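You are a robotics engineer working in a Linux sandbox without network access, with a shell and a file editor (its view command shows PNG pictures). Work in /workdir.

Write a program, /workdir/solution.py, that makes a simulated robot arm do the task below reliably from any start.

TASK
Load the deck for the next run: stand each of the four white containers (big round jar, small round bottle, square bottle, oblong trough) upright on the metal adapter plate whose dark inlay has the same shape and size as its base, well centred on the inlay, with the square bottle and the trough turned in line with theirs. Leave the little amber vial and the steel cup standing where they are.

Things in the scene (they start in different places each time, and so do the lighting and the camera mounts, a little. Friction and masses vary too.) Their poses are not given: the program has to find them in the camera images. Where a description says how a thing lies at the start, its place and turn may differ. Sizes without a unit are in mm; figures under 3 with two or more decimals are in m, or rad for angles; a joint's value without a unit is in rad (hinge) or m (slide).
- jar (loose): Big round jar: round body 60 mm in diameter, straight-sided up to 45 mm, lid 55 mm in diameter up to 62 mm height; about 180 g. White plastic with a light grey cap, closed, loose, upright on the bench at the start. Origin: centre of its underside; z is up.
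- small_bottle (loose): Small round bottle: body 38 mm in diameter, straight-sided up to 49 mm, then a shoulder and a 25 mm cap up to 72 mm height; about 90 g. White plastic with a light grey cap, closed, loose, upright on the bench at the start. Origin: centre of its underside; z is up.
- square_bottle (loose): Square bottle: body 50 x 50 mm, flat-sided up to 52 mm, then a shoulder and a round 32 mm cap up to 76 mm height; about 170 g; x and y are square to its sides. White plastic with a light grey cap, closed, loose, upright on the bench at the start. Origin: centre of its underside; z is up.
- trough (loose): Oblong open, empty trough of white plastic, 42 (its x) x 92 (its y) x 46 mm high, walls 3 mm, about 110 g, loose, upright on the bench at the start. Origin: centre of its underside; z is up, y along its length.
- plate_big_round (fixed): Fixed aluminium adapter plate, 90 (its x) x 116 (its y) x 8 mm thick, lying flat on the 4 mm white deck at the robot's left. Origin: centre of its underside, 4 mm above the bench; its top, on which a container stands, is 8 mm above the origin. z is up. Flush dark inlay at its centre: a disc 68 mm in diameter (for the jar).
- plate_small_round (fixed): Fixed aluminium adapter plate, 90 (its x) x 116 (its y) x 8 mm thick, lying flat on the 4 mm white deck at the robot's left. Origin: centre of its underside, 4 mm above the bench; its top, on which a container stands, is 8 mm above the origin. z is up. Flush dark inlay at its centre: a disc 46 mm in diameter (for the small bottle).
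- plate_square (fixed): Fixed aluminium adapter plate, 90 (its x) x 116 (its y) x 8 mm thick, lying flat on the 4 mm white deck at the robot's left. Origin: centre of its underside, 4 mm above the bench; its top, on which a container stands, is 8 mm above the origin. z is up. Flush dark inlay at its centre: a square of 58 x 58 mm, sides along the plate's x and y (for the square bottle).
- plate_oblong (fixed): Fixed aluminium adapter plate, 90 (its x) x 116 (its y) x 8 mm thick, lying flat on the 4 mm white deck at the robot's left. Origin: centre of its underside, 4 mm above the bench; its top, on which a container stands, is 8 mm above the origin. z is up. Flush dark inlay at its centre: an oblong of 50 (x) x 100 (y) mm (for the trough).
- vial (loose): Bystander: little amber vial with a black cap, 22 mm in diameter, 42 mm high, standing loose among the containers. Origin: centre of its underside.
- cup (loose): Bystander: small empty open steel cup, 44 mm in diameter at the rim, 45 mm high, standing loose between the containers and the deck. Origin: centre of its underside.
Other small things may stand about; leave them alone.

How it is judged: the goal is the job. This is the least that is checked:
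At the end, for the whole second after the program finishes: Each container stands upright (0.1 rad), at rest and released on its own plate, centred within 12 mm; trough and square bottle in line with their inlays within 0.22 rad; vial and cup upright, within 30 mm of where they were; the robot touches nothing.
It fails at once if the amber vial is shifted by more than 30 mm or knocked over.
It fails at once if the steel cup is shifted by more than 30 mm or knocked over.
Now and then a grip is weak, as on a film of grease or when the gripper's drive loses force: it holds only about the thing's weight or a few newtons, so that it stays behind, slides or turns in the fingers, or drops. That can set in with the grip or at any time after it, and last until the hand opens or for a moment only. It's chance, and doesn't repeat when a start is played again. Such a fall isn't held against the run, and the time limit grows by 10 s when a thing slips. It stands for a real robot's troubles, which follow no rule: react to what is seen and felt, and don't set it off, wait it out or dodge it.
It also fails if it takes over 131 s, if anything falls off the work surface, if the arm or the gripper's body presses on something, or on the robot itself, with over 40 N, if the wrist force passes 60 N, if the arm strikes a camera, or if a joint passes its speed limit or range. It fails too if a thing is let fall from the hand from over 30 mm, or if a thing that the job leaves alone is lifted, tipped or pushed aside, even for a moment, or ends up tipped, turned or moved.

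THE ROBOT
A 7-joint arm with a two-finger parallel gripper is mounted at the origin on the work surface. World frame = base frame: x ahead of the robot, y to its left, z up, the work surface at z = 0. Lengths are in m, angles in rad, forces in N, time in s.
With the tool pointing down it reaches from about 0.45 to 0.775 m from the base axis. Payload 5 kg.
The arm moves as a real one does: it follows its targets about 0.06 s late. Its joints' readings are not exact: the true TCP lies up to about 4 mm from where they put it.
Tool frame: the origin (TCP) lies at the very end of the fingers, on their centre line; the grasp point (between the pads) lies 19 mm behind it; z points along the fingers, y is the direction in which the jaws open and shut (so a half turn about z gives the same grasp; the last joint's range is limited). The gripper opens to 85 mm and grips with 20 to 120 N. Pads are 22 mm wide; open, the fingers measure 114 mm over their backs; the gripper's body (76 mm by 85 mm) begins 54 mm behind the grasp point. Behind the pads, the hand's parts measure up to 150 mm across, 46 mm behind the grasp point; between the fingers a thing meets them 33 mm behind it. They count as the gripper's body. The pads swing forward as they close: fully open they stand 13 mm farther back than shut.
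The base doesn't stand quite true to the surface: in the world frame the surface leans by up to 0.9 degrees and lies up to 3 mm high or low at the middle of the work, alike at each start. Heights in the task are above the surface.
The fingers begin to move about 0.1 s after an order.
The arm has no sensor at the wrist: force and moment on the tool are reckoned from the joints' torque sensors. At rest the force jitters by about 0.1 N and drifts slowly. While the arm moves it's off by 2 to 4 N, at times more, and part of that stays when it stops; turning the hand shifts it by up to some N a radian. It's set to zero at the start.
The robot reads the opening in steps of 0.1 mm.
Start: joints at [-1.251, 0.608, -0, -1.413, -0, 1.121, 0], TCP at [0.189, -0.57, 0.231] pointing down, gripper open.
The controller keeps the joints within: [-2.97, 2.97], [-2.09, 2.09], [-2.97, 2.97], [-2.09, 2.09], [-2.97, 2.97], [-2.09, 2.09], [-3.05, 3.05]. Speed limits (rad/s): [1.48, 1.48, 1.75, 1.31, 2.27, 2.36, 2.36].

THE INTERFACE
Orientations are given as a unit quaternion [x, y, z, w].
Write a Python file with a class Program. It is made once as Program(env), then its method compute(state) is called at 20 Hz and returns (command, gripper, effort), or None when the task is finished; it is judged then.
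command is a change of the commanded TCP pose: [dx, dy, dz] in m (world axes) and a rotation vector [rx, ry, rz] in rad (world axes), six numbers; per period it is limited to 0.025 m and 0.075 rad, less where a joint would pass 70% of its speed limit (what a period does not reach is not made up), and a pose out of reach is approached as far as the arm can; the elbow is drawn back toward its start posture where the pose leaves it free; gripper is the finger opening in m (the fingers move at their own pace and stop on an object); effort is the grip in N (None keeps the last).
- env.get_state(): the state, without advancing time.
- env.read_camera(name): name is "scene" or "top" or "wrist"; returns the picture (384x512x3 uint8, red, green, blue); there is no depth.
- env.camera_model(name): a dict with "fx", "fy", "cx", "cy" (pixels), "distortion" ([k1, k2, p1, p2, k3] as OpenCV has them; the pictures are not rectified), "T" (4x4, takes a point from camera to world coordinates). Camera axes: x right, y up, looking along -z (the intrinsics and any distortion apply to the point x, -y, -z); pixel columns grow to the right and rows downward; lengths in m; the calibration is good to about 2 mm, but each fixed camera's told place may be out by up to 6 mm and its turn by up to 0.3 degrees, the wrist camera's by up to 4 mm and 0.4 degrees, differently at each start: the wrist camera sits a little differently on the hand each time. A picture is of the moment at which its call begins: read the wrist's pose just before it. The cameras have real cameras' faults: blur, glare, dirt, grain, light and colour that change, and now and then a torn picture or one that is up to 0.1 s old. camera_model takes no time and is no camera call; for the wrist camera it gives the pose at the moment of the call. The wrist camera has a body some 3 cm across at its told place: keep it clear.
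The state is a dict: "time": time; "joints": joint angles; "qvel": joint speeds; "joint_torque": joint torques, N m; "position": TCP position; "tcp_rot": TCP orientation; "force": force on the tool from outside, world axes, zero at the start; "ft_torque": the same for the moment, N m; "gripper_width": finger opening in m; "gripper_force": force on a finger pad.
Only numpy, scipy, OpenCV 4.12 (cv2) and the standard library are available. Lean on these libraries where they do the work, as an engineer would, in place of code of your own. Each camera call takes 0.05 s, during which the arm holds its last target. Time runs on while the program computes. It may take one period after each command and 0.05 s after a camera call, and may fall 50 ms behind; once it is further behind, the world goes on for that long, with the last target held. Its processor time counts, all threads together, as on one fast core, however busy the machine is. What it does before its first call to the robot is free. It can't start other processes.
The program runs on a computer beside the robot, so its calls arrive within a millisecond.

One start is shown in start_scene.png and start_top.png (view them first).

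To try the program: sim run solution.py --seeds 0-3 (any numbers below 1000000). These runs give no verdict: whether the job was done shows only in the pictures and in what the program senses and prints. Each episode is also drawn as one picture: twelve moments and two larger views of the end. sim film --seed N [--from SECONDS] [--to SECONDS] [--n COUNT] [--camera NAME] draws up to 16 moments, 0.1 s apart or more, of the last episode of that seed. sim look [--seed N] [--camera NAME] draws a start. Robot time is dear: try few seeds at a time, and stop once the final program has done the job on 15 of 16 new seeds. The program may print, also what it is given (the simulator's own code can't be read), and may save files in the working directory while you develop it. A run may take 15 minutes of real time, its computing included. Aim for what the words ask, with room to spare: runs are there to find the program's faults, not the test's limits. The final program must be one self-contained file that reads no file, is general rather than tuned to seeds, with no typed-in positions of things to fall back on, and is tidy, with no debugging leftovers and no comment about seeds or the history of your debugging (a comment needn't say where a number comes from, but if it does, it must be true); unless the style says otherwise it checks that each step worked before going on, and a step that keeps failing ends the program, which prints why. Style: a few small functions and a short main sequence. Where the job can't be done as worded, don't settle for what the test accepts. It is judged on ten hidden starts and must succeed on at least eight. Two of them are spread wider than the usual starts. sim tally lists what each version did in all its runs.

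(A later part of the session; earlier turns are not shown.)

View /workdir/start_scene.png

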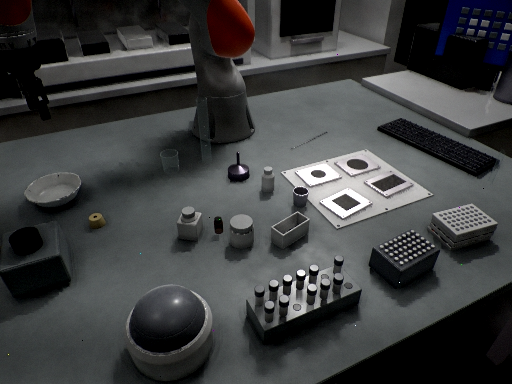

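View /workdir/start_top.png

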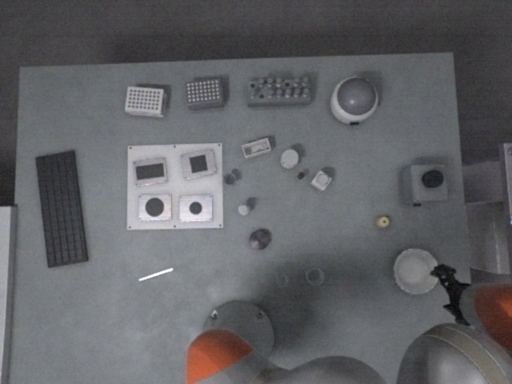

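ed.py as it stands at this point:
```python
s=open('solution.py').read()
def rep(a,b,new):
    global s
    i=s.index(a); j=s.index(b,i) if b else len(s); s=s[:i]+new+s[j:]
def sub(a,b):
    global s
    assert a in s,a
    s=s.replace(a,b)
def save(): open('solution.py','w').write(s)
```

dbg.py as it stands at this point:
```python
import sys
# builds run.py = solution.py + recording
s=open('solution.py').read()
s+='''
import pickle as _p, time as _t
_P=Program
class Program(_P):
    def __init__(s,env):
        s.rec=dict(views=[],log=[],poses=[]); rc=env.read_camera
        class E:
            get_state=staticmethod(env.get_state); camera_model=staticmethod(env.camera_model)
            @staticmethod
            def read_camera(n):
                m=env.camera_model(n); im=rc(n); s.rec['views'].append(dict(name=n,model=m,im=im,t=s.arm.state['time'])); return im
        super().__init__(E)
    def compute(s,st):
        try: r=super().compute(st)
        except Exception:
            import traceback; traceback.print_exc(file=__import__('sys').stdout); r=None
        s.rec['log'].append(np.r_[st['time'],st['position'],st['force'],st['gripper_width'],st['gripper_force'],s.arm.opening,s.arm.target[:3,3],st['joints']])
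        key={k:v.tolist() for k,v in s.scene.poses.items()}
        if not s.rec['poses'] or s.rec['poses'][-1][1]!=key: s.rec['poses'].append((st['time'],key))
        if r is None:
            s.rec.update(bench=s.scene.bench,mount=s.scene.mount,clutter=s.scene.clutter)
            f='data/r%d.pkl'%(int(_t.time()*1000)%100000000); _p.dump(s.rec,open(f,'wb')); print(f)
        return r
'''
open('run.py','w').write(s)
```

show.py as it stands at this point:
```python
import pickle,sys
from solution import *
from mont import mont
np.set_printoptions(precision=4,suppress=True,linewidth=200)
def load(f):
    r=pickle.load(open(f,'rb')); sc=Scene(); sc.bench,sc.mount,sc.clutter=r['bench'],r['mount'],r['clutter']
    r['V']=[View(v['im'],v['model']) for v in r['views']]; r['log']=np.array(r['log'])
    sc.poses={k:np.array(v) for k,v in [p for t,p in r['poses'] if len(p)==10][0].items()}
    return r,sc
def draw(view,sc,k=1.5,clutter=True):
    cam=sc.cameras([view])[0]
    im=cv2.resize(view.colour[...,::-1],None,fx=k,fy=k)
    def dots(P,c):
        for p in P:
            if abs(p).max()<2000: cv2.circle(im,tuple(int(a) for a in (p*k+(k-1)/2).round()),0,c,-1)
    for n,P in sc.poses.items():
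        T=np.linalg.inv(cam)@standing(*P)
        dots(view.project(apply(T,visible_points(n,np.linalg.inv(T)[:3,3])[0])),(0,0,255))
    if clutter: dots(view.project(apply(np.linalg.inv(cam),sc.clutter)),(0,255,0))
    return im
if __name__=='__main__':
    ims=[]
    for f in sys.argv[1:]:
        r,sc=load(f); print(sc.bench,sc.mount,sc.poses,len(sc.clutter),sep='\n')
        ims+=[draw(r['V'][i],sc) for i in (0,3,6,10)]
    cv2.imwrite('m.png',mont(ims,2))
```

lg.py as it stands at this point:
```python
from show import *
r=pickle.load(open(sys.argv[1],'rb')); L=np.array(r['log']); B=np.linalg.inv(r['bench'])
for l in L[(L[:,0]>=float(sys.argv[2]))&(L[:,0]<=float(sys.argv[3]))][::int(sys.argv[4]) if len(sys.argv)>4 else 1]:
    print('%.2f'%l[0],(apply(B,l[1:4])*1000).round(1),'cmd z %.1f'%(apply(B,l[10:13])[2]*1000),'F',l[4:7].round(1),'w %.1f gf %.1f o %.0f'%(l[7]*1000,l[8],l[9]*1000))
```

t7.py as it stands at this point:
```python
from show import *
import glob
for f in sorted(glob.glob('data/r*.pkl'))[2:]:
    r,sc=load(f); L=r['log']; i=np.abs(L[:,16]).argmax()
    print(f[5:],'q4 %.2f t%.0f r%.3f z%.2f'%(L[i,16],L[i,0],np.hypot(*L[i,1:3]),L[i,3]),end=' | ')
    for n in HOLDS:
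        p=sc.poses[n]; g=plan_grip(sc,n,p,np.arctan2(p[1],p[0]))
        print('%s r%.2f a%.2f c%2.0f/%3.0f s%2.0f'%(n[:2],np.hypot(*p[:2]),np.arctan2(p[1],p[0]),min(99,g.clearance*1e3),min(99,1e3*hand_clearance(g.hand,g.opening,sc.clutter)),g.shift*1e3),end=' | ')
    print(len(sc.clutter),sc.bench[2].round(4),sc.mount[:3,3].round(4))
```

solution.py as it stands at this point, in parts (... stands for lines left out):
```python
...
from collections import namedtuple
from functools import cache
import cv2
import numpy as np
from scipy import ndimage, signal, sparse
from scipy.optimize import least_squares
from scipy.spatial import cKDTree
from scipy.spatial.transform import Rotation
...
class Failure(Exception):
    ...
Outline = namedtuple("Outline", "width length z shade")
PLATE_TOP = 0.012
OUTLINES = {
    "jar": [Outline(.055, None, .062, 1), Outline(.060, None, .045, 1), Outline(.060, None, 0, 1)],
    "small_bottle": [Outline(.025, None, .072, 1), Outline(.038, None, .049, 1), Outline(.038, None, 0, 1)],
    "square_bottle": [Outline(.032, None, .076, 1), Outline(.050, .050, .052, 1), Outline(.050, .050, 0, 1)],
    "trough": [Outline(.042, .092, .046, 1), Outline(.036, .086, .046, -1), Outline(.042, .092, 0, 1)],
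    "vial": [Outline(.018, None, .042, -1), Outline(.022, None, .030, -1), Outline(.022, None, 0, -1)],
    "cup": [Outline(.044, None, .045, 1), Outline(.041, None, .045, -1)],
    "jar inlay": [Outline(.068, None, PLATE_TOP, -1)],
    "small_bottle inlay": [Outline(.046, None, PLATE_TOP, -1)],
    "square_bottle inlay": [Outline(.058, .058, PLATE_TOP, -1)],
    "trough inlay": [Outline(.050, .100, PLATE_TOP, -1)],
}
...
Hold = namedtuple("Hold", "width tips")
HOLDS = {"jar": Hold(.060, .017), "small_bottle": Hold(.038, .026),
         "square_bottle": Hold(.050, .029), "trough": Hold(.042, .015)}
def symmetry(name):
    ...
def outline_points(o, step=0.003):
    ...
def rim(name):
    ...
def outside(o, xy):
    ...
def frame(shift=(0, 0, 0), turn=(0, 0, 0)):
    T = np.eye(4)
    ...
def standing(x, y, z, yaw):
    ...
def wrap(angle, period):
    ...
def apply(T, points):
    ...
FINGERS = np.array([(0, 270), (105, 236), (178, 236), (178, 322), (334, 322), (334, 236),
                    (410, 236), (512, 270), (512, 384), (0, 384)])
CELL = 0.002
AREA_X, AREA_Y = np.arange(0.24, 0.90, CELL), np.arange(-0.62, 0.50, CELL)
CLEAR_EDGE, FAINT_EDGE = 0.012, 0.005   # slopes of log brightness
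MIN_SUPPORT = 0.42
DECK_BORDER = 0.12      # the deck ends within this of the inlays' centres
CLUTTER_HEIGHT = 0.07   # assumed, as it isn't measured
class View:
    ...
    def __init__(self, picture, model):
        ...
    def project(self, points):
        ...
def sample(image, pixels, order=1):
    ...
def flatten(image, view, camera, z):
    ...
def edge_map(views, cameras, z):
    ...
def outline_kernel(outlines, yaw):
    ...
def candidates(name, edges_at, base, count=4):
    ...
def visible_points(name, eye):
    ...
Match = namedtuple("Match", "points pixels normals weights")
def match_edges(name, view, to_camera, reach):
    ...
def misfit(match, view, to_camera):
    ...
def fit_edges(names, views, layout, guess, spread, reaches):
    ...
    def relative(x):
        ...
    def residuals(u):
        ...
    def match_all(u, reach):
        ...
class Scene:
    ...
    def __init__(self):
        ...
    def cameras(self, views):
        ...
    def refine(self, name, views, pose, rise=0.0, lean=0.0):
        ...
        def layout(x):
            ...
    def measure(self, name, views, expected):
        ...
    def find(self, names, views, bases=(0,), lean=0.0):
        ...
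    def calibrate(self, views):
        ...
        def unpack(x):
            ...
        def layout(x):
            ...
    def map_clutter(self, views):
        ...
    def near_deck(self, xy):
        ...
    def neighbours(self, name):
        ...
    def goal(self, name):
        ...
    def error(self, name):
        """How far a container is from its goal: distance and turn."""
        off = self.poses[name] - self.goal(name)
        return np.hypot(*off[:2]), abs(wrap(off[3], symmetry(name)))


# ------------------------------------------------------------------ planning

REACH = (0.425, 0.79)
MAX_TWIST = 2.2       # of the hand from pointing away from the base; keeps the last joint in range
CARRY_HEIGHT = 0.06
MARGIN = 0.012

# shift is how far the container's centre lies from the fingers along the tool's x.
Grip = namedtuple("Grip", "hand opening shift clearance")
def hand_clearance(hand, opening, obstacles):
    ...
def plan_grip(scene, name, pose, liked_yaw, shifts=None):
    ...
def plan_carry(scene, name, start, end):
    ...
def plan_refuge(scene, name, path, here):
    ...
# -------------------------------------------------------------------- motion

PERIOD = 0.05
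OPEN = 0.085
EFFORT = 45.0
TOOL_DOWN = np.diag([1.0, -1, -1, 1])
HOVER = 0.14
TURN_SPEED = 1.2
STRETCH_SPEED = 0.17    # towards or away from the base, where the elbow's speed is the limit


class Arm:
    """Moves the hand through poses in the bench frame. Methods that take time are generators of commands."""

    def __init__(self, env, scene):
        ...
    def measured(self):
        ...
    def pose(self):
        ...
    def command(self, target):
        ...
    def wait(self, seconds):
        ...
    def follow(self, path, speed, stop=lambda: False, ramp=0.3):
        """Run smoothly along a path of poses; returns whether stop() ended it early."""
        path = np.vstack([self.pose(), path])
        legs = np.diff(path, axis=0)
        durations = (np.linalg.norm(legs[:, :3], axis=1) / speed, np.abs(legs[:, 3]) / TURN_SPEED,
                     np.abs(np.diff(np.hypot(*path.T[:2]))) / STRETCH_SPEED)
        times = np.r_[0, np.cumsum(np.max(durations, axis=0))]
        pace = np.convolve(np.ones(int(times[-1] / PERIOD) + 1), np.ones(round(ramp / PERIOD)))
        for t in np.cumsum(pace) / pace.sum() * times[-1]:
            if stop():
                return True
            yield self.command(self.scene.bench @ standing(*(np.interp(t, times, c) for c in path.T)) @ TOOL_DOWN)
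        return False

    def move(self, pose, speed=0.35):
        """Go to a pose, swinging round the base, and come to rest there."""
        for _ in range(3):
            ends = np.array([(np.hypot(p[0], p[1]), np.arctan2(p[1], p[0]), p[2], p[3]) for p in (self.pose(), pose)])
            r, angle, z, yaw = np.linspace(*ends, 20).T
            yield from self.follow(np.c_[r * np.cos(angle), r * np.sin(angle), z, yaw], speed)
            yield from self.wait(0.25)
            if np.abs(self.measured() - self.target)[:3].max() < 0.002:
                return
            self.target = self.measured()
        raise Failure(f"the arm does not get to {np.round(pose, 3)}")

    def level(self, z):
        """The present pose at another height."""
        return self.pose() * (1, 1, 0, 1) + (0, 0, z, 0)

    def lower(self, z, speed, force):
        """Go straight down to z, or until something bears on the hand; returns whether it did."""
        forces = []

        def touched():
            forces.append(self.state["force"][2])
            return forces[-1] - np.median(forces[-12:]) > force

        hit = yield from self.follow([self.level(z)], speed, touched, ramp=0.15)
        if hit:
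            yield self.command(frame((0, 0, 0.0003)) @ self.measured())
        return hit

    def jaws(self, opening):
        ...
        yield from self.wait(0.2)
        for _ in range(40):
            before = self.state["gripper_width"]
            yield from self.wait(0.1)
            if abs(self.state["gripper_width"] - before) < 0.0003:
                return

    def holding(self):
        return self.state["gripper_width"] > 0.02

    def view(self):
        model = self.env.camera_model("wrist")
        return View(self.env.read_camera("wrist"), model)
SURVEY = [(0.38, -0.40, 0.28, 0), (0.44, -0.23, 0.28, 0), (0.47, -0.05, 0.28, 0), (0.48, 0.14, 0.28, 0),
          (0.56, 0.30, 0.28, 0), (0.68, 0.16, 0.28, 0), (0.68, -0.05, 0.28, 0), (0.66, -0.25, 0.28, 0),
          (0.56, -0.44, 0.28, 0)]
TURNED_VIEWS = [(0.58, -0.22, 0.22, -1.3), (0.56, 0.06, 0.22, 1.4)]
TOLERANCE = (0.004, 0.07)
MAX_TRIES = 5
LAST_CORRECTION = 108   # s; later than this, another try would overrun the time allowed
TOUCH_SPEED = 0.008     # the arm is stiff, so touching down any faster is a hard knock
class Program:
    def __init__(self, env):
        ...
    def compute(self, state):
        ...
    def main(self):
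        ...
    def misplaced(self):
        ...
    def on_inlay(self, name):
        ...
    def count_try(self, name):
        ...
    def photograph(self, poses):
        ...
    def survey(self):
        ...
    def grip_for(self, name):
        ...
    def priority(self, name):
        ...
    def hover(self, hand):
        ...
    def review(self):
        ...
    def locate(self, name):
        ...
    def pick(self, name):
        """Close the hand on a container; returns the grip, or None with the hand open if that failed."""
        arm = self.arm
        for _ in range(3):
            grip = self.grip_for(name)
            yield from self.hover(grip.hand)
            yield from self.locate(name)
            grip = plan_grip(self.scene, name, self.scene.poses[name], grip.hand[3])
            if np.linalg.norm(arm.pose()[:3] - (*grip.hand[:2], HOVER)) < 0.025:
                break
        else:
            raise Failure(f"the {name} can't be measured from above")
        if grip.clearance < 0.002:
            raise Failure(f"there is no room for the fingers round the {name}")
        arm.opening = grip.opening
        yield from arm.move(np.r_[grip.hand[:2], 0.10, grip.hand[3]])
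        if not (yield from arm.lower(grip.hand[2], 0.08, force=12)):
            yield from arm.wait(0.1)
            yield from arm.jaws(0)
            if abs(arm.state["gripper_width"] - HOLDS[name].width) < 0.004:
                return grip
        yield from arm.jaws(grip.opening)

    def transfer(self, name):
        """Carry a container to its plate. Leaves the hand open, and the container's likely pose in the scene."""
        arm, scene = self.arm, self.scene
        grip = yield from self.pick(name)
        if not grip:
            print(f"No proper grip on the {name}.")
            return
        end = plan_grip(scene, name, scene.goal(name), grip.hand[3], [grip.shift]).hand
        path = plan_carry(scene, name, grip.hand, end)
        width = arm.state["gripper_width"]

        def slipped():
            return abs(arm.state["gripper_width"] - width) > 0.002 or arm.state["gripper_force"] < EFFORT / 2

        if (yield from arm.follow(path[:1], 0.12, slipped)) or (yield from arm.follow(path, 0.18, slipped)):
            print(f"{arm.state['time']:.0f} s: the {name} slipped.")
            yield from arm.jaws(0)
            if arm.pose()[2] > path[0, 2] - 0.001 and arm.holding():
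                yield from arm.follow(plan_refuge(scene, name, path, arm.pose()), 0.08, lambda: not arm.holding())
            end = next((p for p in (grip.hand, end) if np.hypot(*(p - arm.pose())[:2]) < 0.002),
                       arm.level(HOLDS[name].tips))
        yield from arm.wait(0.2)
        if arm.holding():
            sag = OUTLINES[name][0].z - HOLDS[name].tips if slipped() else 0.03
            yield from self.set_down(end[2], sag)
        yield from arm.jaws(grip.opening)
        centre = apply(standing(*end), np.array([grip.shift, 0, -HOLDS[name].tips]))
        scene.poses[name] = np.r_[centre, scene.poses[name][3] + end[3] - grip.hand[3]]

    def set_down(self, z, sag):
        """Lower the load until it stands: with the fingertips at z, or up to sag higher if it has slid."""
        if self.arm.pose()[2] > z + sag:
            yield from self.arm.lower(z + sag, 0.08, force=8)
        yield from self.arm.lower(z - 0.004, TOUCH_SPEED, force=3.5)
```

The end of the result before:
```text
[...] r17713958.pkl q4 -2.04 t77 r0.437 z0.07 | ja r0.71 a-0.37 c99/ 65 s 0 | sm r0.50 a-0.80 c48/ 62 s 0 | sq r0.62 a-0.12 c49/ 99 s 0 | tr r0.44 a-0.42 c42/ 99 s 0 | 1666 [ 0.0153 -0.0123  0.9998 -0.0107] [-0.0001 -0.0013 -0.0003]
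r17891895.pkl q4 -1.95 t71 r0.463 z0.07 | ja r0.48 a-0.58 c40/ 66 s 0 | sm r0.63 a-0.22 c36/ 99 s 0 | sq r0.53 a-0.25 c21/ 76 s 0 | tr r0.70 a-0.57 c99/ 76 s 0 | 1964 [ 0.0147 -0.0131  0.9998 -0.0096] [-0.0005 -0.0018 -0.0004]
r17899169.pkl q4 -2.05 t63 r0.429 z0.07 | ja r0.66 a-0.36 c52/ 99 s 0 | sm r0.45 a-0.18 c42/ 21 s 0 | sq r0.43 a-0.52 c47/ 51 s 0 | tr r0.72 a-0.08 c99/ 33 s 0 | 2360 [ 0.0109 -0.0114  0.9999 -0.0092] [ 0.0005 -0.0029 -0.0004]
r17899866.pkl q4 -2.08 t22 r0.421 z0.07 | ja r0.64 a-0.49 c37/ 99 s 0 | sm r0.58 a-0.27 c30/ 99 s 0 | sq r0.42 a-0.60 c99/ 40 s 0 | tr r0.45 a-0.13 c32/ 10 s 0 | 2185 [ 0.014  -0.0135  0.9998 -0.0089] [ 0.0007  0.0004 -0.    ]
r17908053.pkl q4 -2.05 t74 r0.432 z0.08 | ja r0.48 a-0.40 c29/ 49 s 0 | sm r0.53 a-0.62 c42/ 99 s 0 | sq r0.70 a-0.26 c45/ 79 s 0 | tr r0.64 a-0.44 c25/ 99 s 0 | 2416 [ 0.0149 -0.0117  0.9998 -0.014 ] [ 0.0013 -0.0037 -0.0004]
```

```bash
cd /workdir; python3 - <<'E'
from ed import *
sub("REACH = (0.425, 0.79)","REACH = (0.43, 0.78)")
rep("TURN_SPEED = 1.2","class Arm",'''ARM_LENGTH, HAND_LENGTH, SHOULDER_HEIGHT = 0.82, 0.30, 0.36
TURN_SPEED, ELBOW_SPEED = 1.25, 0.8


def tool_frame(pose):
    """The tool's frame at a pose: pointing down, but leaning inwards where the elbow would fold too far."""
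    radius = np.hypot(*pose[:2])
    lean = max(REACH[0] - radius, 0) / HAND_LENGTH * np.array([-pose[1], pose[0], 0]) / radius
    return frame(pose[:3], lean) @ standing(0, 0, 0, pose[3]) @ TOOL_DOWN


def timetable(path, speed):
    """When each pose of a path is passed, at a pace that the joints can keep."""
    x, y, z, yaw = path.T
    elbow = 2 * np.arccos(np.minimum(np.sqrt(x * x + y * y + (z + HAND_LENGTH - SHOULDER_HEIGHT) ** 2) / ARM_LENGTH, 1))
    turns = np.abs(np.diff([yaw / TURN_SPEED, (yaw - np.arctan2(y, x)) / TURN_SPEED, elbow / ELBOW_SPEED]))
    travel = np.linalg.norm(np.diff(path[:, :3], axis=0), axis=1) / speed
    return np.r_[0, np.cumsum(np.maximum(travel, turns.max(0)))]


''')
rep("        legs = np.diff(path","        pace =","        times = timetable(path, speed)\n")
sub("self.scene.bench @ standing(*(np.interp(t, times, c) for c in path.T)) @ TOOL_DOWN","self.scene.bench @ tool_frame([np.interp(t, times, c) for c in path.T])")
rep("    def lower(","    def jaws",'''    def lower(self, z, speed, force, stop=lambda: False):
        """Go straight down to z, unless something bears on the hand first; returns whether it stopped early."""
        forces = []

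        def touched():
            forces.append(self.state["force"][2])
            return forces[-1] - np.median(forces[-12:]) > force or stop()

        early = yield from self.follow([self.level(z)], speed, touched, ramp=0.15)
        if early:
            yield self.command(frame((0, 0, 0.0003)) @ self.measured())
            yield from self.wait(0.1)
        return early

''')
rep("    def holding(","    def view",'''    def squeeze(self, width):
        """Close on a thing of this width, gently, as the pads swing down and press it onto the bench."""
        for self.opening in np.arange(width + 0.005, width - 0.005, -0.0015):
            yield from self.wait(PERIOD)
        yield from self.jaws(0)

    def empty(self):
        return self.state["gripper_width"] < 0.02

''')
sub("for self.opening in np.arange(width + 0.005, width - 0.005, -0.0015):\n","for opening in np.arange(width + 0.005, width - 0.005, -0.0015):\n            self.opening = opening\n")
sub('''            yield from arm.wait(0.1)
            yield from arm.jaws(0)
''','''            yield from arm.squeeze(HOLDS[name].width)
''')
rep("    def transfer(",None,'''    def transfer(self, name):
        """Take a container to its plate. Leaves the hand open, and the container's likely pose in the scene."""
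        arm, scene = self.arm, self.scene
        grip = yield from self.pick(name)
        if not grip:
            print(f"No proper grip on the {name}.")
            return
        goal = plan_grip(scene, name, scene.goal(name), grip.hand[3], [grip.shift]).hand
        end = yield from self.carry(name, grip.hand, goal)
        yield from self.set_down(name, end[2])
        yield from arm.jaws(grip.opening)
        centre = apply(standing(*end), np.array([grip.shift, 0, -HOLDS[name].tips]))
        scene.poses[name] = np.r_[centre, scene.poses[name][3] + end[3] - grip.hand[3]]

    def carry(self, name, start, goal):
        """Bring the load over the goal, or over the nearest safe place if the grip weakens.

        Returns the hand's pose for setting it down there.
        """
        arm = self.arm
        path, width = plan_carry(self.scene, name, start, goal), arm.state["gripper_width"]

        def slipping():
            return abs(arm.state["gripper_width"] - width) > 0.002 or arm.state["gripper_force"] < EFFORT / 2

        in_lift = yield from arm.follow(path[:1], 0.12, slipping)
        if not in_lift and not (yield from arm.follow(path, 0.18, slipping)):
            yield from arm.settle_at(path[-1])
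            return goal
        print(f"{arm.state['time']:.0f} s: the grip on the {name} gave way.")
        yield from arm.jaws(0)
        if not in_lift and not arm.empty():
            yield from arm.follow(plan_refuge(self.scene, name, path, arm.pose()), 0.08, arm.empty)
            yield from arm.wait(0.2)
        return next((p for p in (start, goal) if np.hypot(*(p - arm.pose())[:2]) < 0.002), arm.level(HOLDS[name].tips))

    def set_down(self, name, z):
        """Lower the load until it stands: with the fingertips at z, or higher if it has slid down in them."""
        arm, hold = self.arm, HOLDS[name]
        by_body = abs(arm.state["gripper_width"] - hold.width) < 0.004
        highest = z + (0.03 if by_body else OUTLINES[name][0].z - hold.tips)
        if arm.pose()[2] > highest:
            yield from arm.lower(highest, 0.08, 8, arm.empty)
        yield from arm.lower(z - 0.004, TOUCH_SPEED, 3.5, arm.empty)
        if arm.pose()[2] > z + 0.005:   # an early touch must be felt twice before the hand lets go
            yield from arm.lower(z - 0.004, TOUCH_SPEED, 3.5, arm.empty)
        if arm.empty():                 # it has fallen; the fingers may be inside it, so they open only above
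            yield from arm.move(arm.level(HOVER))
''')
rep("    def move(","    def level",'''    def move(self, pose, speed=0.35):
        """Go to a pose, swinging round the base, and come to rest there."""
        ends = np.array([(np.hypot(p[0], p[1]), np.arctan2(p[1], p[0]), p[2], p[3]) for p in (self.pose(), pose)])
        r, angle, z, yaw = np.linspace(*ends, 20).T
        yield from self.follow(np.c_[r * np.cos(angle), r * np.sin(angle), z, yaw], speed)
        yield from self.settle_at(pose)

    def settle_at(self, pose):
        """Let the arm come to rest, and make up whatever the controller left out of the last move."""
        for _ in range(3):
            yield from self.wait(0.25)
            if np.abs(self.measured() - self.target)[:3].max() < 0.002:
                return
            self.target = self.measured()
            yield from self.follow([pose], 0.1)
        raise Failure(f"the arm does not get to {np.round(pose, 3)}")

''')
save()
E
python3 dbg.py; sim run run.py --seeds 7,15-21
```

```text
seed 7: ran (92.24 s, 2.69 s of it while the program computed)
  peaks (forces smoothed over 0.04 s; joint_speed as a share of its limit): {'wrist_N': 19.27, 'joint_speed': 0.59}
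  printed:
    23 s: the grip on the small_bottle gave way.
    25 s: the small_bottle is 521.8 mm off centre.
    38 s: the small_bottle is 0.7 mm off centre.
    44 s: the grip on the trough gave way.
    46 s: the trough is 654.5 mm off centre.
    61 s: the trough is 0.5 mm off centre.
    76 s: the jar is 0.7 mm off centre.
    90 s: the square_bottle is 0.5 mm off centre.
    All four containers stand on their inlays.
    data/r18359065.pkl
seed 15: ran (91.33 s, 2.48 s of it while the program computed)
  peaks (forces smoothed over 0.04 s; joint_speed as a share of its limit): {'wrist_N': 23.38, 'joint_speed': 0.59}
  printed:
    35 s: the trough is 0.4 mm off centre.
    43 s: the grip on the jar gave way.
    50 s: the jar is 406.3 mm off centre.
    63 s: the jar is 0.2 mm off centre.
    77 s: the square_bottle is 1.7 mm off centre.
    89 s: the small_bottle is 1.5 mm off centre.
    All four containers stand on their inlays.
    data/r18323303.pkl
seed 16: ran (80.2 s, 3.0 s of it while the program computed)
  peaks (forces smoothed over 0.04 s; joint_speed as a share of its limit): {'wrist_N': 22.03, 'joint_speed': 0.59}
  printed:
    35 s: the small_bottle is 0.8 mm off centre.
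    51 s: the trough is 0.6 mm off centre.
    65 s: the square_bottle is 1.5 mm off centre.
    77 s: the jar is 1.4 mm off centre.
    All four containers stand on their inlays.
    data/r18295706.pkl
seed 17: ran (80.15 s, 2.7 s of it while the program computed)
  peaks (forces smoothed over 0.04 s; joint_speed as a share of its limit): {'wrist_N': 26.62, 'joint_speed': 0.59}
  printed:
    34 s: the jar is 1.4 mm off centre.
    48 s: the trough is 1.0 mm off centre.
    63 s: the small_bottle is 1.1 mm off centre.
    77 s: the square_bottle is 0.7 mm off centre.
    All four containers stand on their inlays.
    data/r18295353.pkl
seed 18: ran (82.62 s, 3.47 s of it while the program computed)
  peaks (forces smoothed over 0.04 s; joint_speed as a share of its limit): {'wrist_N': 20.82, 'joint_speed': 0.59}
  printed:
    35 s: the trough is 1.3 mm off centre.
    49 s: the small_bottle is 1.7 mm off centre.
    65 s: the square_bottle is 0.5 mm off centre.
    80 s: the jar is 1.3 mm off centre.
    All four containers stand on their inlays.
    data/r18514271.pkl
seed 19: ran (85.09 s, 2.34 s of it while the program computed)
  peaks (forces smoothed over 0.04 s; joint_speed as a share of its limit): {'wrist_N': 19.83, 'joint_speed': 0.59}
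  printed:
    22 s: the grip on the trough gave way.
    25 s: the trough is 696.2 mm off centre.
    40 s: the trough is 0.2 mm off centre.
    56 s: the square_bottle is 1.6 mm off centre.
    71 s: the jar is 1.0 mm off centre.
    82 s: the small_bottle is 1.0 mm off centre.
    All four containers stand on their inlays.
    data/r18545473.pkl
seed 20: ran (89.48 s, 2.33 s of it while the program computed)
  peaks (forces smoothed over 0.04 s; joint_speed as a share of its limit): {'wrist_N': 30.52, 'joint_speed': 0.59}
  printed:
    34 s: the jar is 0.5 mm off centre.
    48 s: the small_bottle is 1.2 mm off centre.
    54 s: the grip on the square_bottle gave way.
    56 s: the square_bottle is 554.2 mm off centre.
    70 s: the square_bottle is 1.6 mm off centre.
    86 s: the trough is 0.2 mm off centre.
    All four containers stand on their inlays.
    data/r18572835.pkl
seed 21: ran (80.09 s, 2.19 s of it while the program computed)
  peaks (forces smoothed over 0.04 s; joint_speed as a share of its limit): {'wrist_N': 19.08, 'joint_speed': 0.59}
  printed:
    34 s: the small_bottle is 0.9 mm off centre.
    48 s: the square_bottle is 1.0 mm off centre.
    61 s: the jar is 1.1 mm off centre.
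    77 s: the trough is 0.2 mm off centre.
    All four containers stand on their inlays.
    data/r18577044.pkl
seed 7 drawn, picture: /workdir/pics/film_31_7.png
seed 15 drawn, picture: /workdir/pics/film_31_15.png
seed 16 drawn, picture: /workdir/pics/film_31_16.png
seed 17 drawn, picture: /workdir/pics/film_31_17.png
seed 18 drawn, picture: /workdir/pics/film_31_18.png
seed 19 drawn, picture: /workdir/pics/film_31_19.png
seed 20 drawn, picture: /workdir/pics/film_31_20.png
seed 21 drawn, picture: /workdir/pics/film_31_21.png
8 run
```

```bash
cd /workdir; cat > t8.py <<'E'
from show import *
import glob
for f in sorted(glob.glob('data/r*.pkl'))[-8:]:
    r,sc=load(f); L=r['log']; F=np.linalg.norm(L[:,4:7]-ndimage.median_filter(L[:,4:7],(41,1)),axis=1)
    pk=signal.find_peaks(F,height=12,distance=10)[0]
    print(f,'q4 %.2f'%L[:,16].min(),[(round(L[i,0],1),round(F[i]),round(L[i,7]*1e3),round(apply(np.linalg.inv(sc.bench),L[i,1:4])[2]*1e3,1)) for i in pk.tolist()].__repr__().replace('np.float64',''))
E
python3 t8.py; python3 lg.py data/r18323303.pkl 42.5 45 2
cp run.py drop.py; cat >> drop.py <<'E'

CARRY_HEIGHT=0.026
_Q=Program
class Program(_Q):
    def __init__(s,env):
        super().__init__(env); s.left=[-0.08,0.04,0.1]; s.until=0; s.cool=0
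    def compute(s,st):
        r=super().compute(st)
        if r is None: return r
        z=s.arm.pose()[2]
        if s.left and st['gripper_force']>30 and s.left[0]<st['position'][1]<s.left[0]+0.03 and 0.038<z<0.057 and st['time']>s.cool:
            s.left.pop(0); s.until=st['time']+0.2; s.cool=st['time']+22; print('DROP',round(st['time'],1),s.arm.pose().round(3))
        return (r[0],st['gripper_width']+0.006,r[2]) if st['time']<s.until else r
E
sim run drop.py --seeds 16,21
```

```text
data/r18295353.pkl q4 -2.05 [((22.6), 13, 59, (17.4)), ((32.1), 13, 58, (31.1)), ((47.0), 25, 41, (28.3)), ((76.1), 31, 49, (42.2))]
data/r18295706.pkl q4 -2.05 [((23.0), 13, 37, (26.2)), ((33.9), 14, 36, (39.0)), ((49.3), 25, 41, (28.1)), ((63.6), 18, 49, (41.8))]
data/r18323303.pkl q4 -2.02 [((40.2), 24, 59, (17.3)), ((48.5), 13, 58, (20.5)), ((54.1), 18, 59, (17.3)), ((61.9), 16, 59, (29.8)), ((75.2), 18, 49, (41.4)), ((80.6), 17, 37, (26.2))]
data/r18359065.pkl q4 -2.06 [((37.0), 23, 36, (39.3)), ((59.3), 14, 41, (28.4)), ((66.1), 16, 59, (17.3)), ((75.1), 19, 58, (29.9)), ((81.2), 16, 49, (29.2))]
data/r18514271.pkl q4 -2.06 [((33.4), 24, 41, (28.0)), ((78.6), 20, 58, (31.4))]
data/r18545473.pkl q4 -2.05 [((46.1), 13, 49, (29.2)), ((54.3), 13, 49, (42.3)), ((60.8), 13, 59, (17.4)), ((69.1), 23, 59, (30.7)), ((81.0), 17, 36, (38.6))]
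data/r18572835.pkl q4 -1.95 [((32.4), 13, 59, (30.7)), ((46.5), 15, 36, (39.6)), ((84.7), 35, 41, (27.6))]
data/r18577044.pkl q4 -2.05 [((38.5), 13, 49, (29.2)), ((46.5), 12, 49, (42.5)), ((52.8), 14, 59, (17.3)), ((75.3), 23, 41, (28.2))]
42.52 [533.9 -87.5  83.9] cmd z 84.0 F [-0.2  0.5 -1.2] w 58.5 gf 48.6 o 0
42.62 [529.2 -70.3  83.9] cmd z 84.0 F [-2.1  0.8 -0.7] w 58.5 gf 48.6 o 0
42.72 [522.1 -53.8  83.9] cmd z 84.0 F [-2.7  0.1 -1.1] w 58.4 gf 39.6 o 0
42.82 [515.6 -38.6  83.9] cmd z 84.0 F [-5.   6.4 -1.5] w 58.1 gf 54.8 o 0
42.92 [514.8 -36.7  84. ] cmd z 84.0 F [-1.8 -0.2 -0.6] w 58.1 gf 54.8 o 0
43.02 [514.9 -37.   83.9] cmd z 84.0 F [-1.8 -0.1 -0.9] w 58.1 gf 54.8 o 0
43.12 [514.8 -36.9  84. ] cmd z 84.0 F [-1.5 -0.3 -0.9] w 58.1 gf 54.8 o 0
43.22 [514.1 -35.2  83.9] cmd z 84.0 F [-1.6 -0.7 -0.8] w 58.1 gf 54.8 o 0
43.32 [514.2 -35.5  83.9] cmd z 84.0 F [-2.7  1.2 -0.9] w 58.1 gf 54.8 o 0
43.42 [517.  -41.9  84. ] cmd z 84.0 F [-3.3 -0.1 -0.9] w 58.1 gf 54.8 o 0
43.52 [520.  -49.1  83.9] cmd z 84.0 F [-2.8  0.3 -0.9] w 58.1 gf 54.8 o 0
43.62 [523.1 -56.2  83.9] cmd z 84.0 F [-2.2  1.5 -0.6] w 58.1 gf 54.8 o 0
43.72 [526.3 -63.3  83.9] cmd z 84.0 F [-2.6  0.6 -0.6] w 58.1 gf 54.8 o 0
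43.82 [529.2 -70.4  83.9] cmd z 84.0 F [-3.   0.5 -1.2] w 58.1 gf 54.8 o 0
43.92 [531.7 -77.7  83.9] cmd z 84.0 F [-1.9  1.3 -1.8] w 58.1 gf 54.8 o 0
44.02 [534.  -85.1  83.9] cmd z 84.0 F [-1.3  2.  -2.2] w 58.1 gf 54.8 o 0
44.12 [534.2 -92.1  83.9] cmd z 84.0 F [-2.4  1.  -1.6] w 58.1 gf 54.8 o 0
44.22 [534.1 -96.8  83.9] cmd z 84.0 F [-2.   0.6 -1. ] w 58.1 gf 54.8 o 0
44.32 [534.1 -98.8  83.9] cmd z 84.0 F [-3.   0.4 -1.4] w 58.1 gf 54.8 o 0
44.42 [534.1 -98.9  83.9] cmd z 84.0 F [-3.   1.2 -1.4] w 58.1 gf 54.8 o 0
44.52 [534.2 -98.8  83.7] cmd z 80.3 F [-3.   0.9 -0.5] w 58.1 gf 54.8 o 0
44.62 [534.3 -98.9  80.2] cmd z 72.9 F [-2.7  0.3 -0.1] w 58.1 gf 54.8 o 0
44.72 [534.2 -98.8  73. ] cmd z 65.5 F [-2.1  0.6 -0.1] w 58.1 gf 54.8 o 0
44.82 [534.1 -98.8  65.6] cmd z 58.1 F [-1.8  1.1 -1.2] w 58.1 gf 54.8 o 0
44.92 [534.1 -98.8  58.1] cmd z 50.7 F [-1.2 -0.4 -2. ] w 58.1 gf 54.8 o 0
seed 16: ran (92.55 s, 2.0 s of it while the program computed)
  peaks (forces smoothed over 0.04 s; joint_speed as a share of its limit): {'wrist_N': 21.88, 'joint_speed': 0.59}
  printed:
    34 s: the small_bottle is 0.8 mm off centre.
    50 s: the trough is 0.6 mm off centre.
    55 s: the grip on the square_bottle gave way.
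    59 s: the square_bottle is 404.0 mm off centre.
    72 s: the square_bottle is 1.5 mm off centre.
    DROP 76.5 [ 0.639 -0.057  0.043 -0.175]
    77 s: the grip on the jar gave way.
    79 s: the jar is 188.9 mm off centre.
    90 s: the jar is 1.3 mm off centre.
    All four containers stand on their inlays.
    data/r18863745.pkl
seed 21: ran (92.24 s, 2.14 s of it while the program computed)
  peaks (forces smoothed over 0.04 s; joint_speed as a share of its limit): {'wrist_N': 21.13, 'joint_speed': 0.59}
  printed:
    34 s: the small_bottle is 1.1 mm off centre.
    48 s: the square_bottle is 0.9 mm off centre.
    DROP 53.5 [ 0.63  -0.065  0.057 -0.175]
    54 s: the grip on the jar gave way.
    56 s: the jar is 189.6 mm off centre.
    60 s: the grip on the jar gave way.
    62 s: the jar is 189.9 mm off centre.
    73 s: the jar is 0.8 mm off centre.
    89 s: the trough is 0.2 mm off centre.
    All four containers stand on their inlays.
    data/r18865663.pkl
seed 16 drawn, picture: /workdir/pics/film_33_16.png
seed 21 drawn, picture: /workdir/pics/film_33_21.png
2 run
```

```bash
cd /workdir; sed -i 's/^CARRY_HEIGHT=0.026//; s/0.038<z<0.057/0.07<z<0.12/; s/s.left=\[-0.08,0.04,0.1\]/s.left=[-0.1,0.03,0.15]/' drop.py; sim run drop.py --seeds 16,21,18
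```

```text
seed 16: ran (36.12 s, 2.42 s of it while the program computed)
  peaks (forces smoothed over 0.04 s; joint_speed as a share of its limit): {'wrist_N': 13.12, 'joint_speed': 0.59}
  printed:
    DROP 26.7 [ 0.73  -0.076  0.088 -0.698]
    27 s: the grip on the small_bottle gave way.
    Stopped: the small_bottle is lost or no longer upright
    data/r18986978.pkl
seed 21: ran (75.13 s, 2.48 s of it while the program computed)
  peaks (forces smoothed over 0.04 s; joint_speed as a share of its limit): {'wrist_N': 13.37, 'joint_speed': 0.59}
  printed:
    DROP 26.3 [ 0.708 -0.075  0.086  0.349]
    26 s: the grip on the small_bottle gave way.
    29 s: the small_bottle is 369.0 mm off centre.
    42 s: the small_bottle is 1.0 mm off centre.
    DROP 48.8 [ 0.434  0.053  0.089 -0.312]
    49 s: the grip on the square_bottle gave way.
    56 s: the square_bottle is 295.6 mm off centre.
    No proper grip on the square_bottle.
    61 s: the square_bottle is 290.9 mm off centre.
    No proper grip on the square_bottle.
    65 s: the square_bottle is 286.0 mm off centre.
    No proper grip on the square_bottle.
    70 s: the square_bottle is 281.7 mm off centre.
    No proper grip on the square_bottle.
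    74 s: the square_bottle is 276.8 mm off centre.
    Stopped: the square_bottle is not centred on its inlay after 5 tries
    data/r19078805.pkl
seed 18: ran (63.68 s, 2.73 s of it while the program computed)
  peaks (forces smoothed over 0.04 s; joint_speed as a share of its limit): {'wrist_N': 14.76, 'joint_speed': 0.59}
  printed:
    DROP 24.0 [ 0.451 -0.079  0.074 -1.47 ]
    24 s: the grip on the trough gave way.
    32 s: the trough is 363.6 mm off centre.
    48 s: the trough is 0.9 mm off centre.
    DROP 54.8 [ 0.613  0.054  0.086 -0.175]
    55 s: the grip on the small_bottle gave way.
    Stopped: the small_bottle is lost or no longer upright
    data/r19052363.pkl
seed 16 drawn, picture: /workdir/pics/film_36_16.png
seed 18 drawn, picture: /workdir/pics/film_36_18.png
seed 21 drawn, picture: /workdir/pics/film_36_21.png
3 run
```

```bash
cd /workdir; python3 -c "
from show import *
ims=[]
for f in ('r18986978','r19078805','r19052363'):
    r,sc=load('data/%s.pkl'%f); sc.poses={k:np.array(v) for k,v in r['poses'][-1][1].items()}
    ims+=[draw(r['V'][i],sc,1,False) for i in (-5,-3,-1)]
cv2.imwrite('m.png',mont(ims,3))"; python3 lg.py data/r19078805.pkl 58 61 2; python3 lg.py data/r18986978.pkl 26.6 28
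```

View /workdir/m.png

```text
58.02 [445.2 -11.7 140. ] cmd z 140.0 F [-0.9  1.   0.4] w 85.0 gf 0.0 o 85
58.12 [445.2 -11.8 140. ] cmd z 137.8 F [-0.9  1.   0.5] w 85.0 gf 0.0 o 70
58.33 [445.3 -11.7 137.5] cmd z 126.7 F [-1.   0.6  2.7] w 85.0 gf 0.0 o 70
58.42 [445.1 -11.8 127. ] cmd z 113.3 F [-0.8  0.   1.1] w 72.8 gf 0.0 o 70
58.52 [444.9 -11.8 113.6] cmd z 102.2 F [-2.   1.3  1. ] w 70.0 gf 0.0 o 70
58.62 [444.4 -11.8 102.8] cmd z 100.0 F [-0.6  0.8 -0.6] w 70.0 gf 0.0 o 70
58.73 [444.4 -11.8  99.9] cmd z 100.0 F [-0.3  0.8 -0. ] w 70.0 gf 0.0 o 70
58.83 [444.5 -11.8  99.9] cmd z 100.0 F [-0.8  0.7  0.3] w 70.0 gf 0.0 o 70
58.92 [444.6 -11.8  99.8] cmd z 96.0 F [-0.6  0.6  1.1] w 70.0 gf 0.0 o 70
59.02 [444.7 -11.8  95.9] cmd z 88.1 F [-0.4  1.2  1.1] w 70.0 gf 0.0 o 70
59.12 [444.6 -11.8  88.3] cmd z 80.2 F [0.7 0.2 0.9] w 70.0 gf 0.0 o 70
59.23 [444.6 -11.8  80.3] cmd z 72.3 F [0.  1.  1.6] w 70.0 gf 0.0 o 70
59.33 [444.6 -11.8  72.4] cmd z 64.3 F [-0.9  1.6  0.1] w 70.0 gf 0.0 o 70
59.42 [444.5 -11.8  64.4] cmd z 56.4 F [-1.2  1.3  0.6] w 70.0 gf 0.0 o 70
59.52 [444.6 -11.8  56.5] cmd z 48.5 F [-1.   1.2  0.3] w 70.0 gf 0.0 o 70
59.62 [444.6 -11.8  48.6] cmd z 40.5 F [-0.7  1.7  1.2] w 70.0 gf 0.0 o 70
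59.73 [444.6 -11.8  40.7] cmd z 32.6 F [-0.7  1.2  1.2] w 70.0 gf 0.0 o 70
59.83 [444.5 -11.8  33. ] cmd z 33.3 F [-1.7 -4.6 23.1] w 70.0 gf 11.9 o 70
59.92 [444.3 -11.8  32.5] cmd z 33.3 F [-1.6  2.3  3.1] w 70.0 gf 0.5 o 70
60.02 [444.5 -11.8  33.3] cmd z 33.3 F [-1.6  1.5  1.9] w 70.0 gf 0.4 o 70
60.12 [444.5 -11.8  33.3] cmd z 33.3 F [-1.3  1.5  1.7] w 70.0 gf 0.4 o 70
60.23 [444.5 -11.8  33.3] cmd z 33.3 F [-1.5  1.5  1.8] w 70.0 gf 0.4 o 70
60.33 [444.5 -11.8  33.8] cmd z 40.9 F [-1.5  1.5  0. ] w 70.0 gf 0.3 o 70
60.42 [444.3 -11.8  41.1] cmd z 58.7 F [-0.6  0.7 -1.9] w 70.0 gf 0.0 o 70
60.52 [444.3 -11.8  58.7] cmd z 86.7 F [-0.8  1.  -4.4] w 70.0 gf 0.0 o 70
60.62 [444.4 -11.8  86. ] cmd z 114.6 F [-0.8  0.5 -0.6] w 70.0 gf 0.0 o 70
60.73 [444.8 -11.8 113.7] cmd z 132.4 F [-0.1  0.9  1.9] w 70.0 gf 0.0 o 70
60.83 [444.8 -11.8 131.8] cmd z 140.0 F [-0.2  1.6  2. ] w 70.0 gf 0.0 o 70
60.92 [444.8 -11.8 139.6] cmd z 140.0 F [-1.2  1.7  1.9] w 70.0 gf 0.0 o 70
26.61 [ 726.4 -102.9   88. ] cmd z 88.0 F [ 1.4 -0.6 -0.7] w 36.5 gf 45.0 o 0
26.66 [728.1 -94.1  87.9] cmd z 88.0 F [ 2.6  0.2 -0.9] w 36.5 gf 45.0 o 0
26.71 [729.2 -85.2  88. ] cmd z 88.0 F [ 2.3  0.5 -0.4] w 36.5 gf 45.0 o 0
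26.76 [729.7 -76.3  87.9] cmd z 88.0 F [ 3.5 -0.2 -0.4] w 36.5 gf 45.0 o 0
26.81 [729.9 -67.4  88. ] cmd z 88.0 F [3.1 0.1 1.6] w 41.7 gf 0.0 o 0
26.86 [730.  -59.8  88. ] cmd z 88.0 F [3.4 6.5 0.8] w 42.5 gf 0.0 o 0
26.91 [730.  -57.5  88. ] cmd z 88.0 F [3.5 2.4 1. ] w 42.5 gf 0.0 o 0
26.96 [730.  -57.6  88. ] cmd z 88.0 F [3.4 0.5 1.3] w 47.2 gf 0.0 o 0
27.01 [730.  -57.9  88. ] cmd z 88.0 F [3.1 0.3 1. ] w 41.9 gf 0.0 o 0
27.06 [730.  -58.2  88. ] cmd z 88.0 F [3.2 0.5 1.1] w 34.5 gf 0.0 o 0
27.11 [730.  -58.1  88. ] cmd z 88.0 F [3.1 0.5 1.1] w 27.0 gf 0.0 o 0
27.16 [730.  -58.1  88. ] cmd z 88.0 F [3.2 0.6 1.2] w 19.4 gf 0.0 o 0
27.21 [729.9 -58.1  88. ] cmd z 88.0 F [3.1 0.4 1.1] w 11.9 gf 0.0 o 0
27.26 [730.  -58.1  88. ] cmd z 88.0 F [3.  0.5 1.3] w 4.4 gf 0.0 o 0
27.31 [730.  -58.1  88. ] cmd z 88.0 F [3.1 0.5 1.1] w 0.1 gf 0.0 o 0
27.36 [730.  -58.1  88. ] cmd z 88.0 F [3.  0.4 1.4] w 0.0 gf 0.0 o 0
27.41 [730.  -58.2  88. ] cmd z 88.3 F [3.1 0.5 1.3] w 0.0 gf 0.0 o 0
27.46 [729.9 -58.1  88.1] cmd z 88.3 F [3.2 0.6 1. ] w 0.0 gf 0.0 o 0
27.51 [730.  -58.2  88.3] cmd z 88.3 F [3.2 0.7 1.1] w 0.0 gf 0.0 o 0
27.56 [730.  -58.2  88.4] cmd z 88.7 F [3.1 0.7 1. ] w 0.0 gf 0.0 o 0
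27.61 [729.9 -58.2  88.4] cmd z 88.7 F [3.  0.6 0.6] w 0.0 gf 0.0 o 0
27.66 [730.  -58.2  88.6] cmd z 88.7 F [3.  0.4 0.8] w 0.0 gf 0.0 o 0
27.71 [730.  -58.2  88.7] cmd z 89.0 F [3.  0.6 0.8] w 0.0 gf 0.0 o 0
27.76 [730.  -58.2  88.8] cmd z 89.0 F [3.  0.6 0.5] w 0.0 gf 0.0 o 0
27.81 [730.  -58.3  89. ] cmd z 89.0 F [3.3 0.7 0.9] w 0.0 gf 0.0 o 0
27.86 [730.  -58.3  89. ] cmd z 91.9 F [3.4 0.5 0.7] w 0.0 gf 0.0 o 0
27.91 [729.9 -58.3  89.5] cmd z 97.5 F [ 2.7  0.2 -1.5] w 0.0 gf 0.0 o 0
27.96 [729.7 -58.2  92.1] cmd z 106.0 F [ 2.8 -0.3 -2.9] w 0.0 gf 0.0 o 0
```

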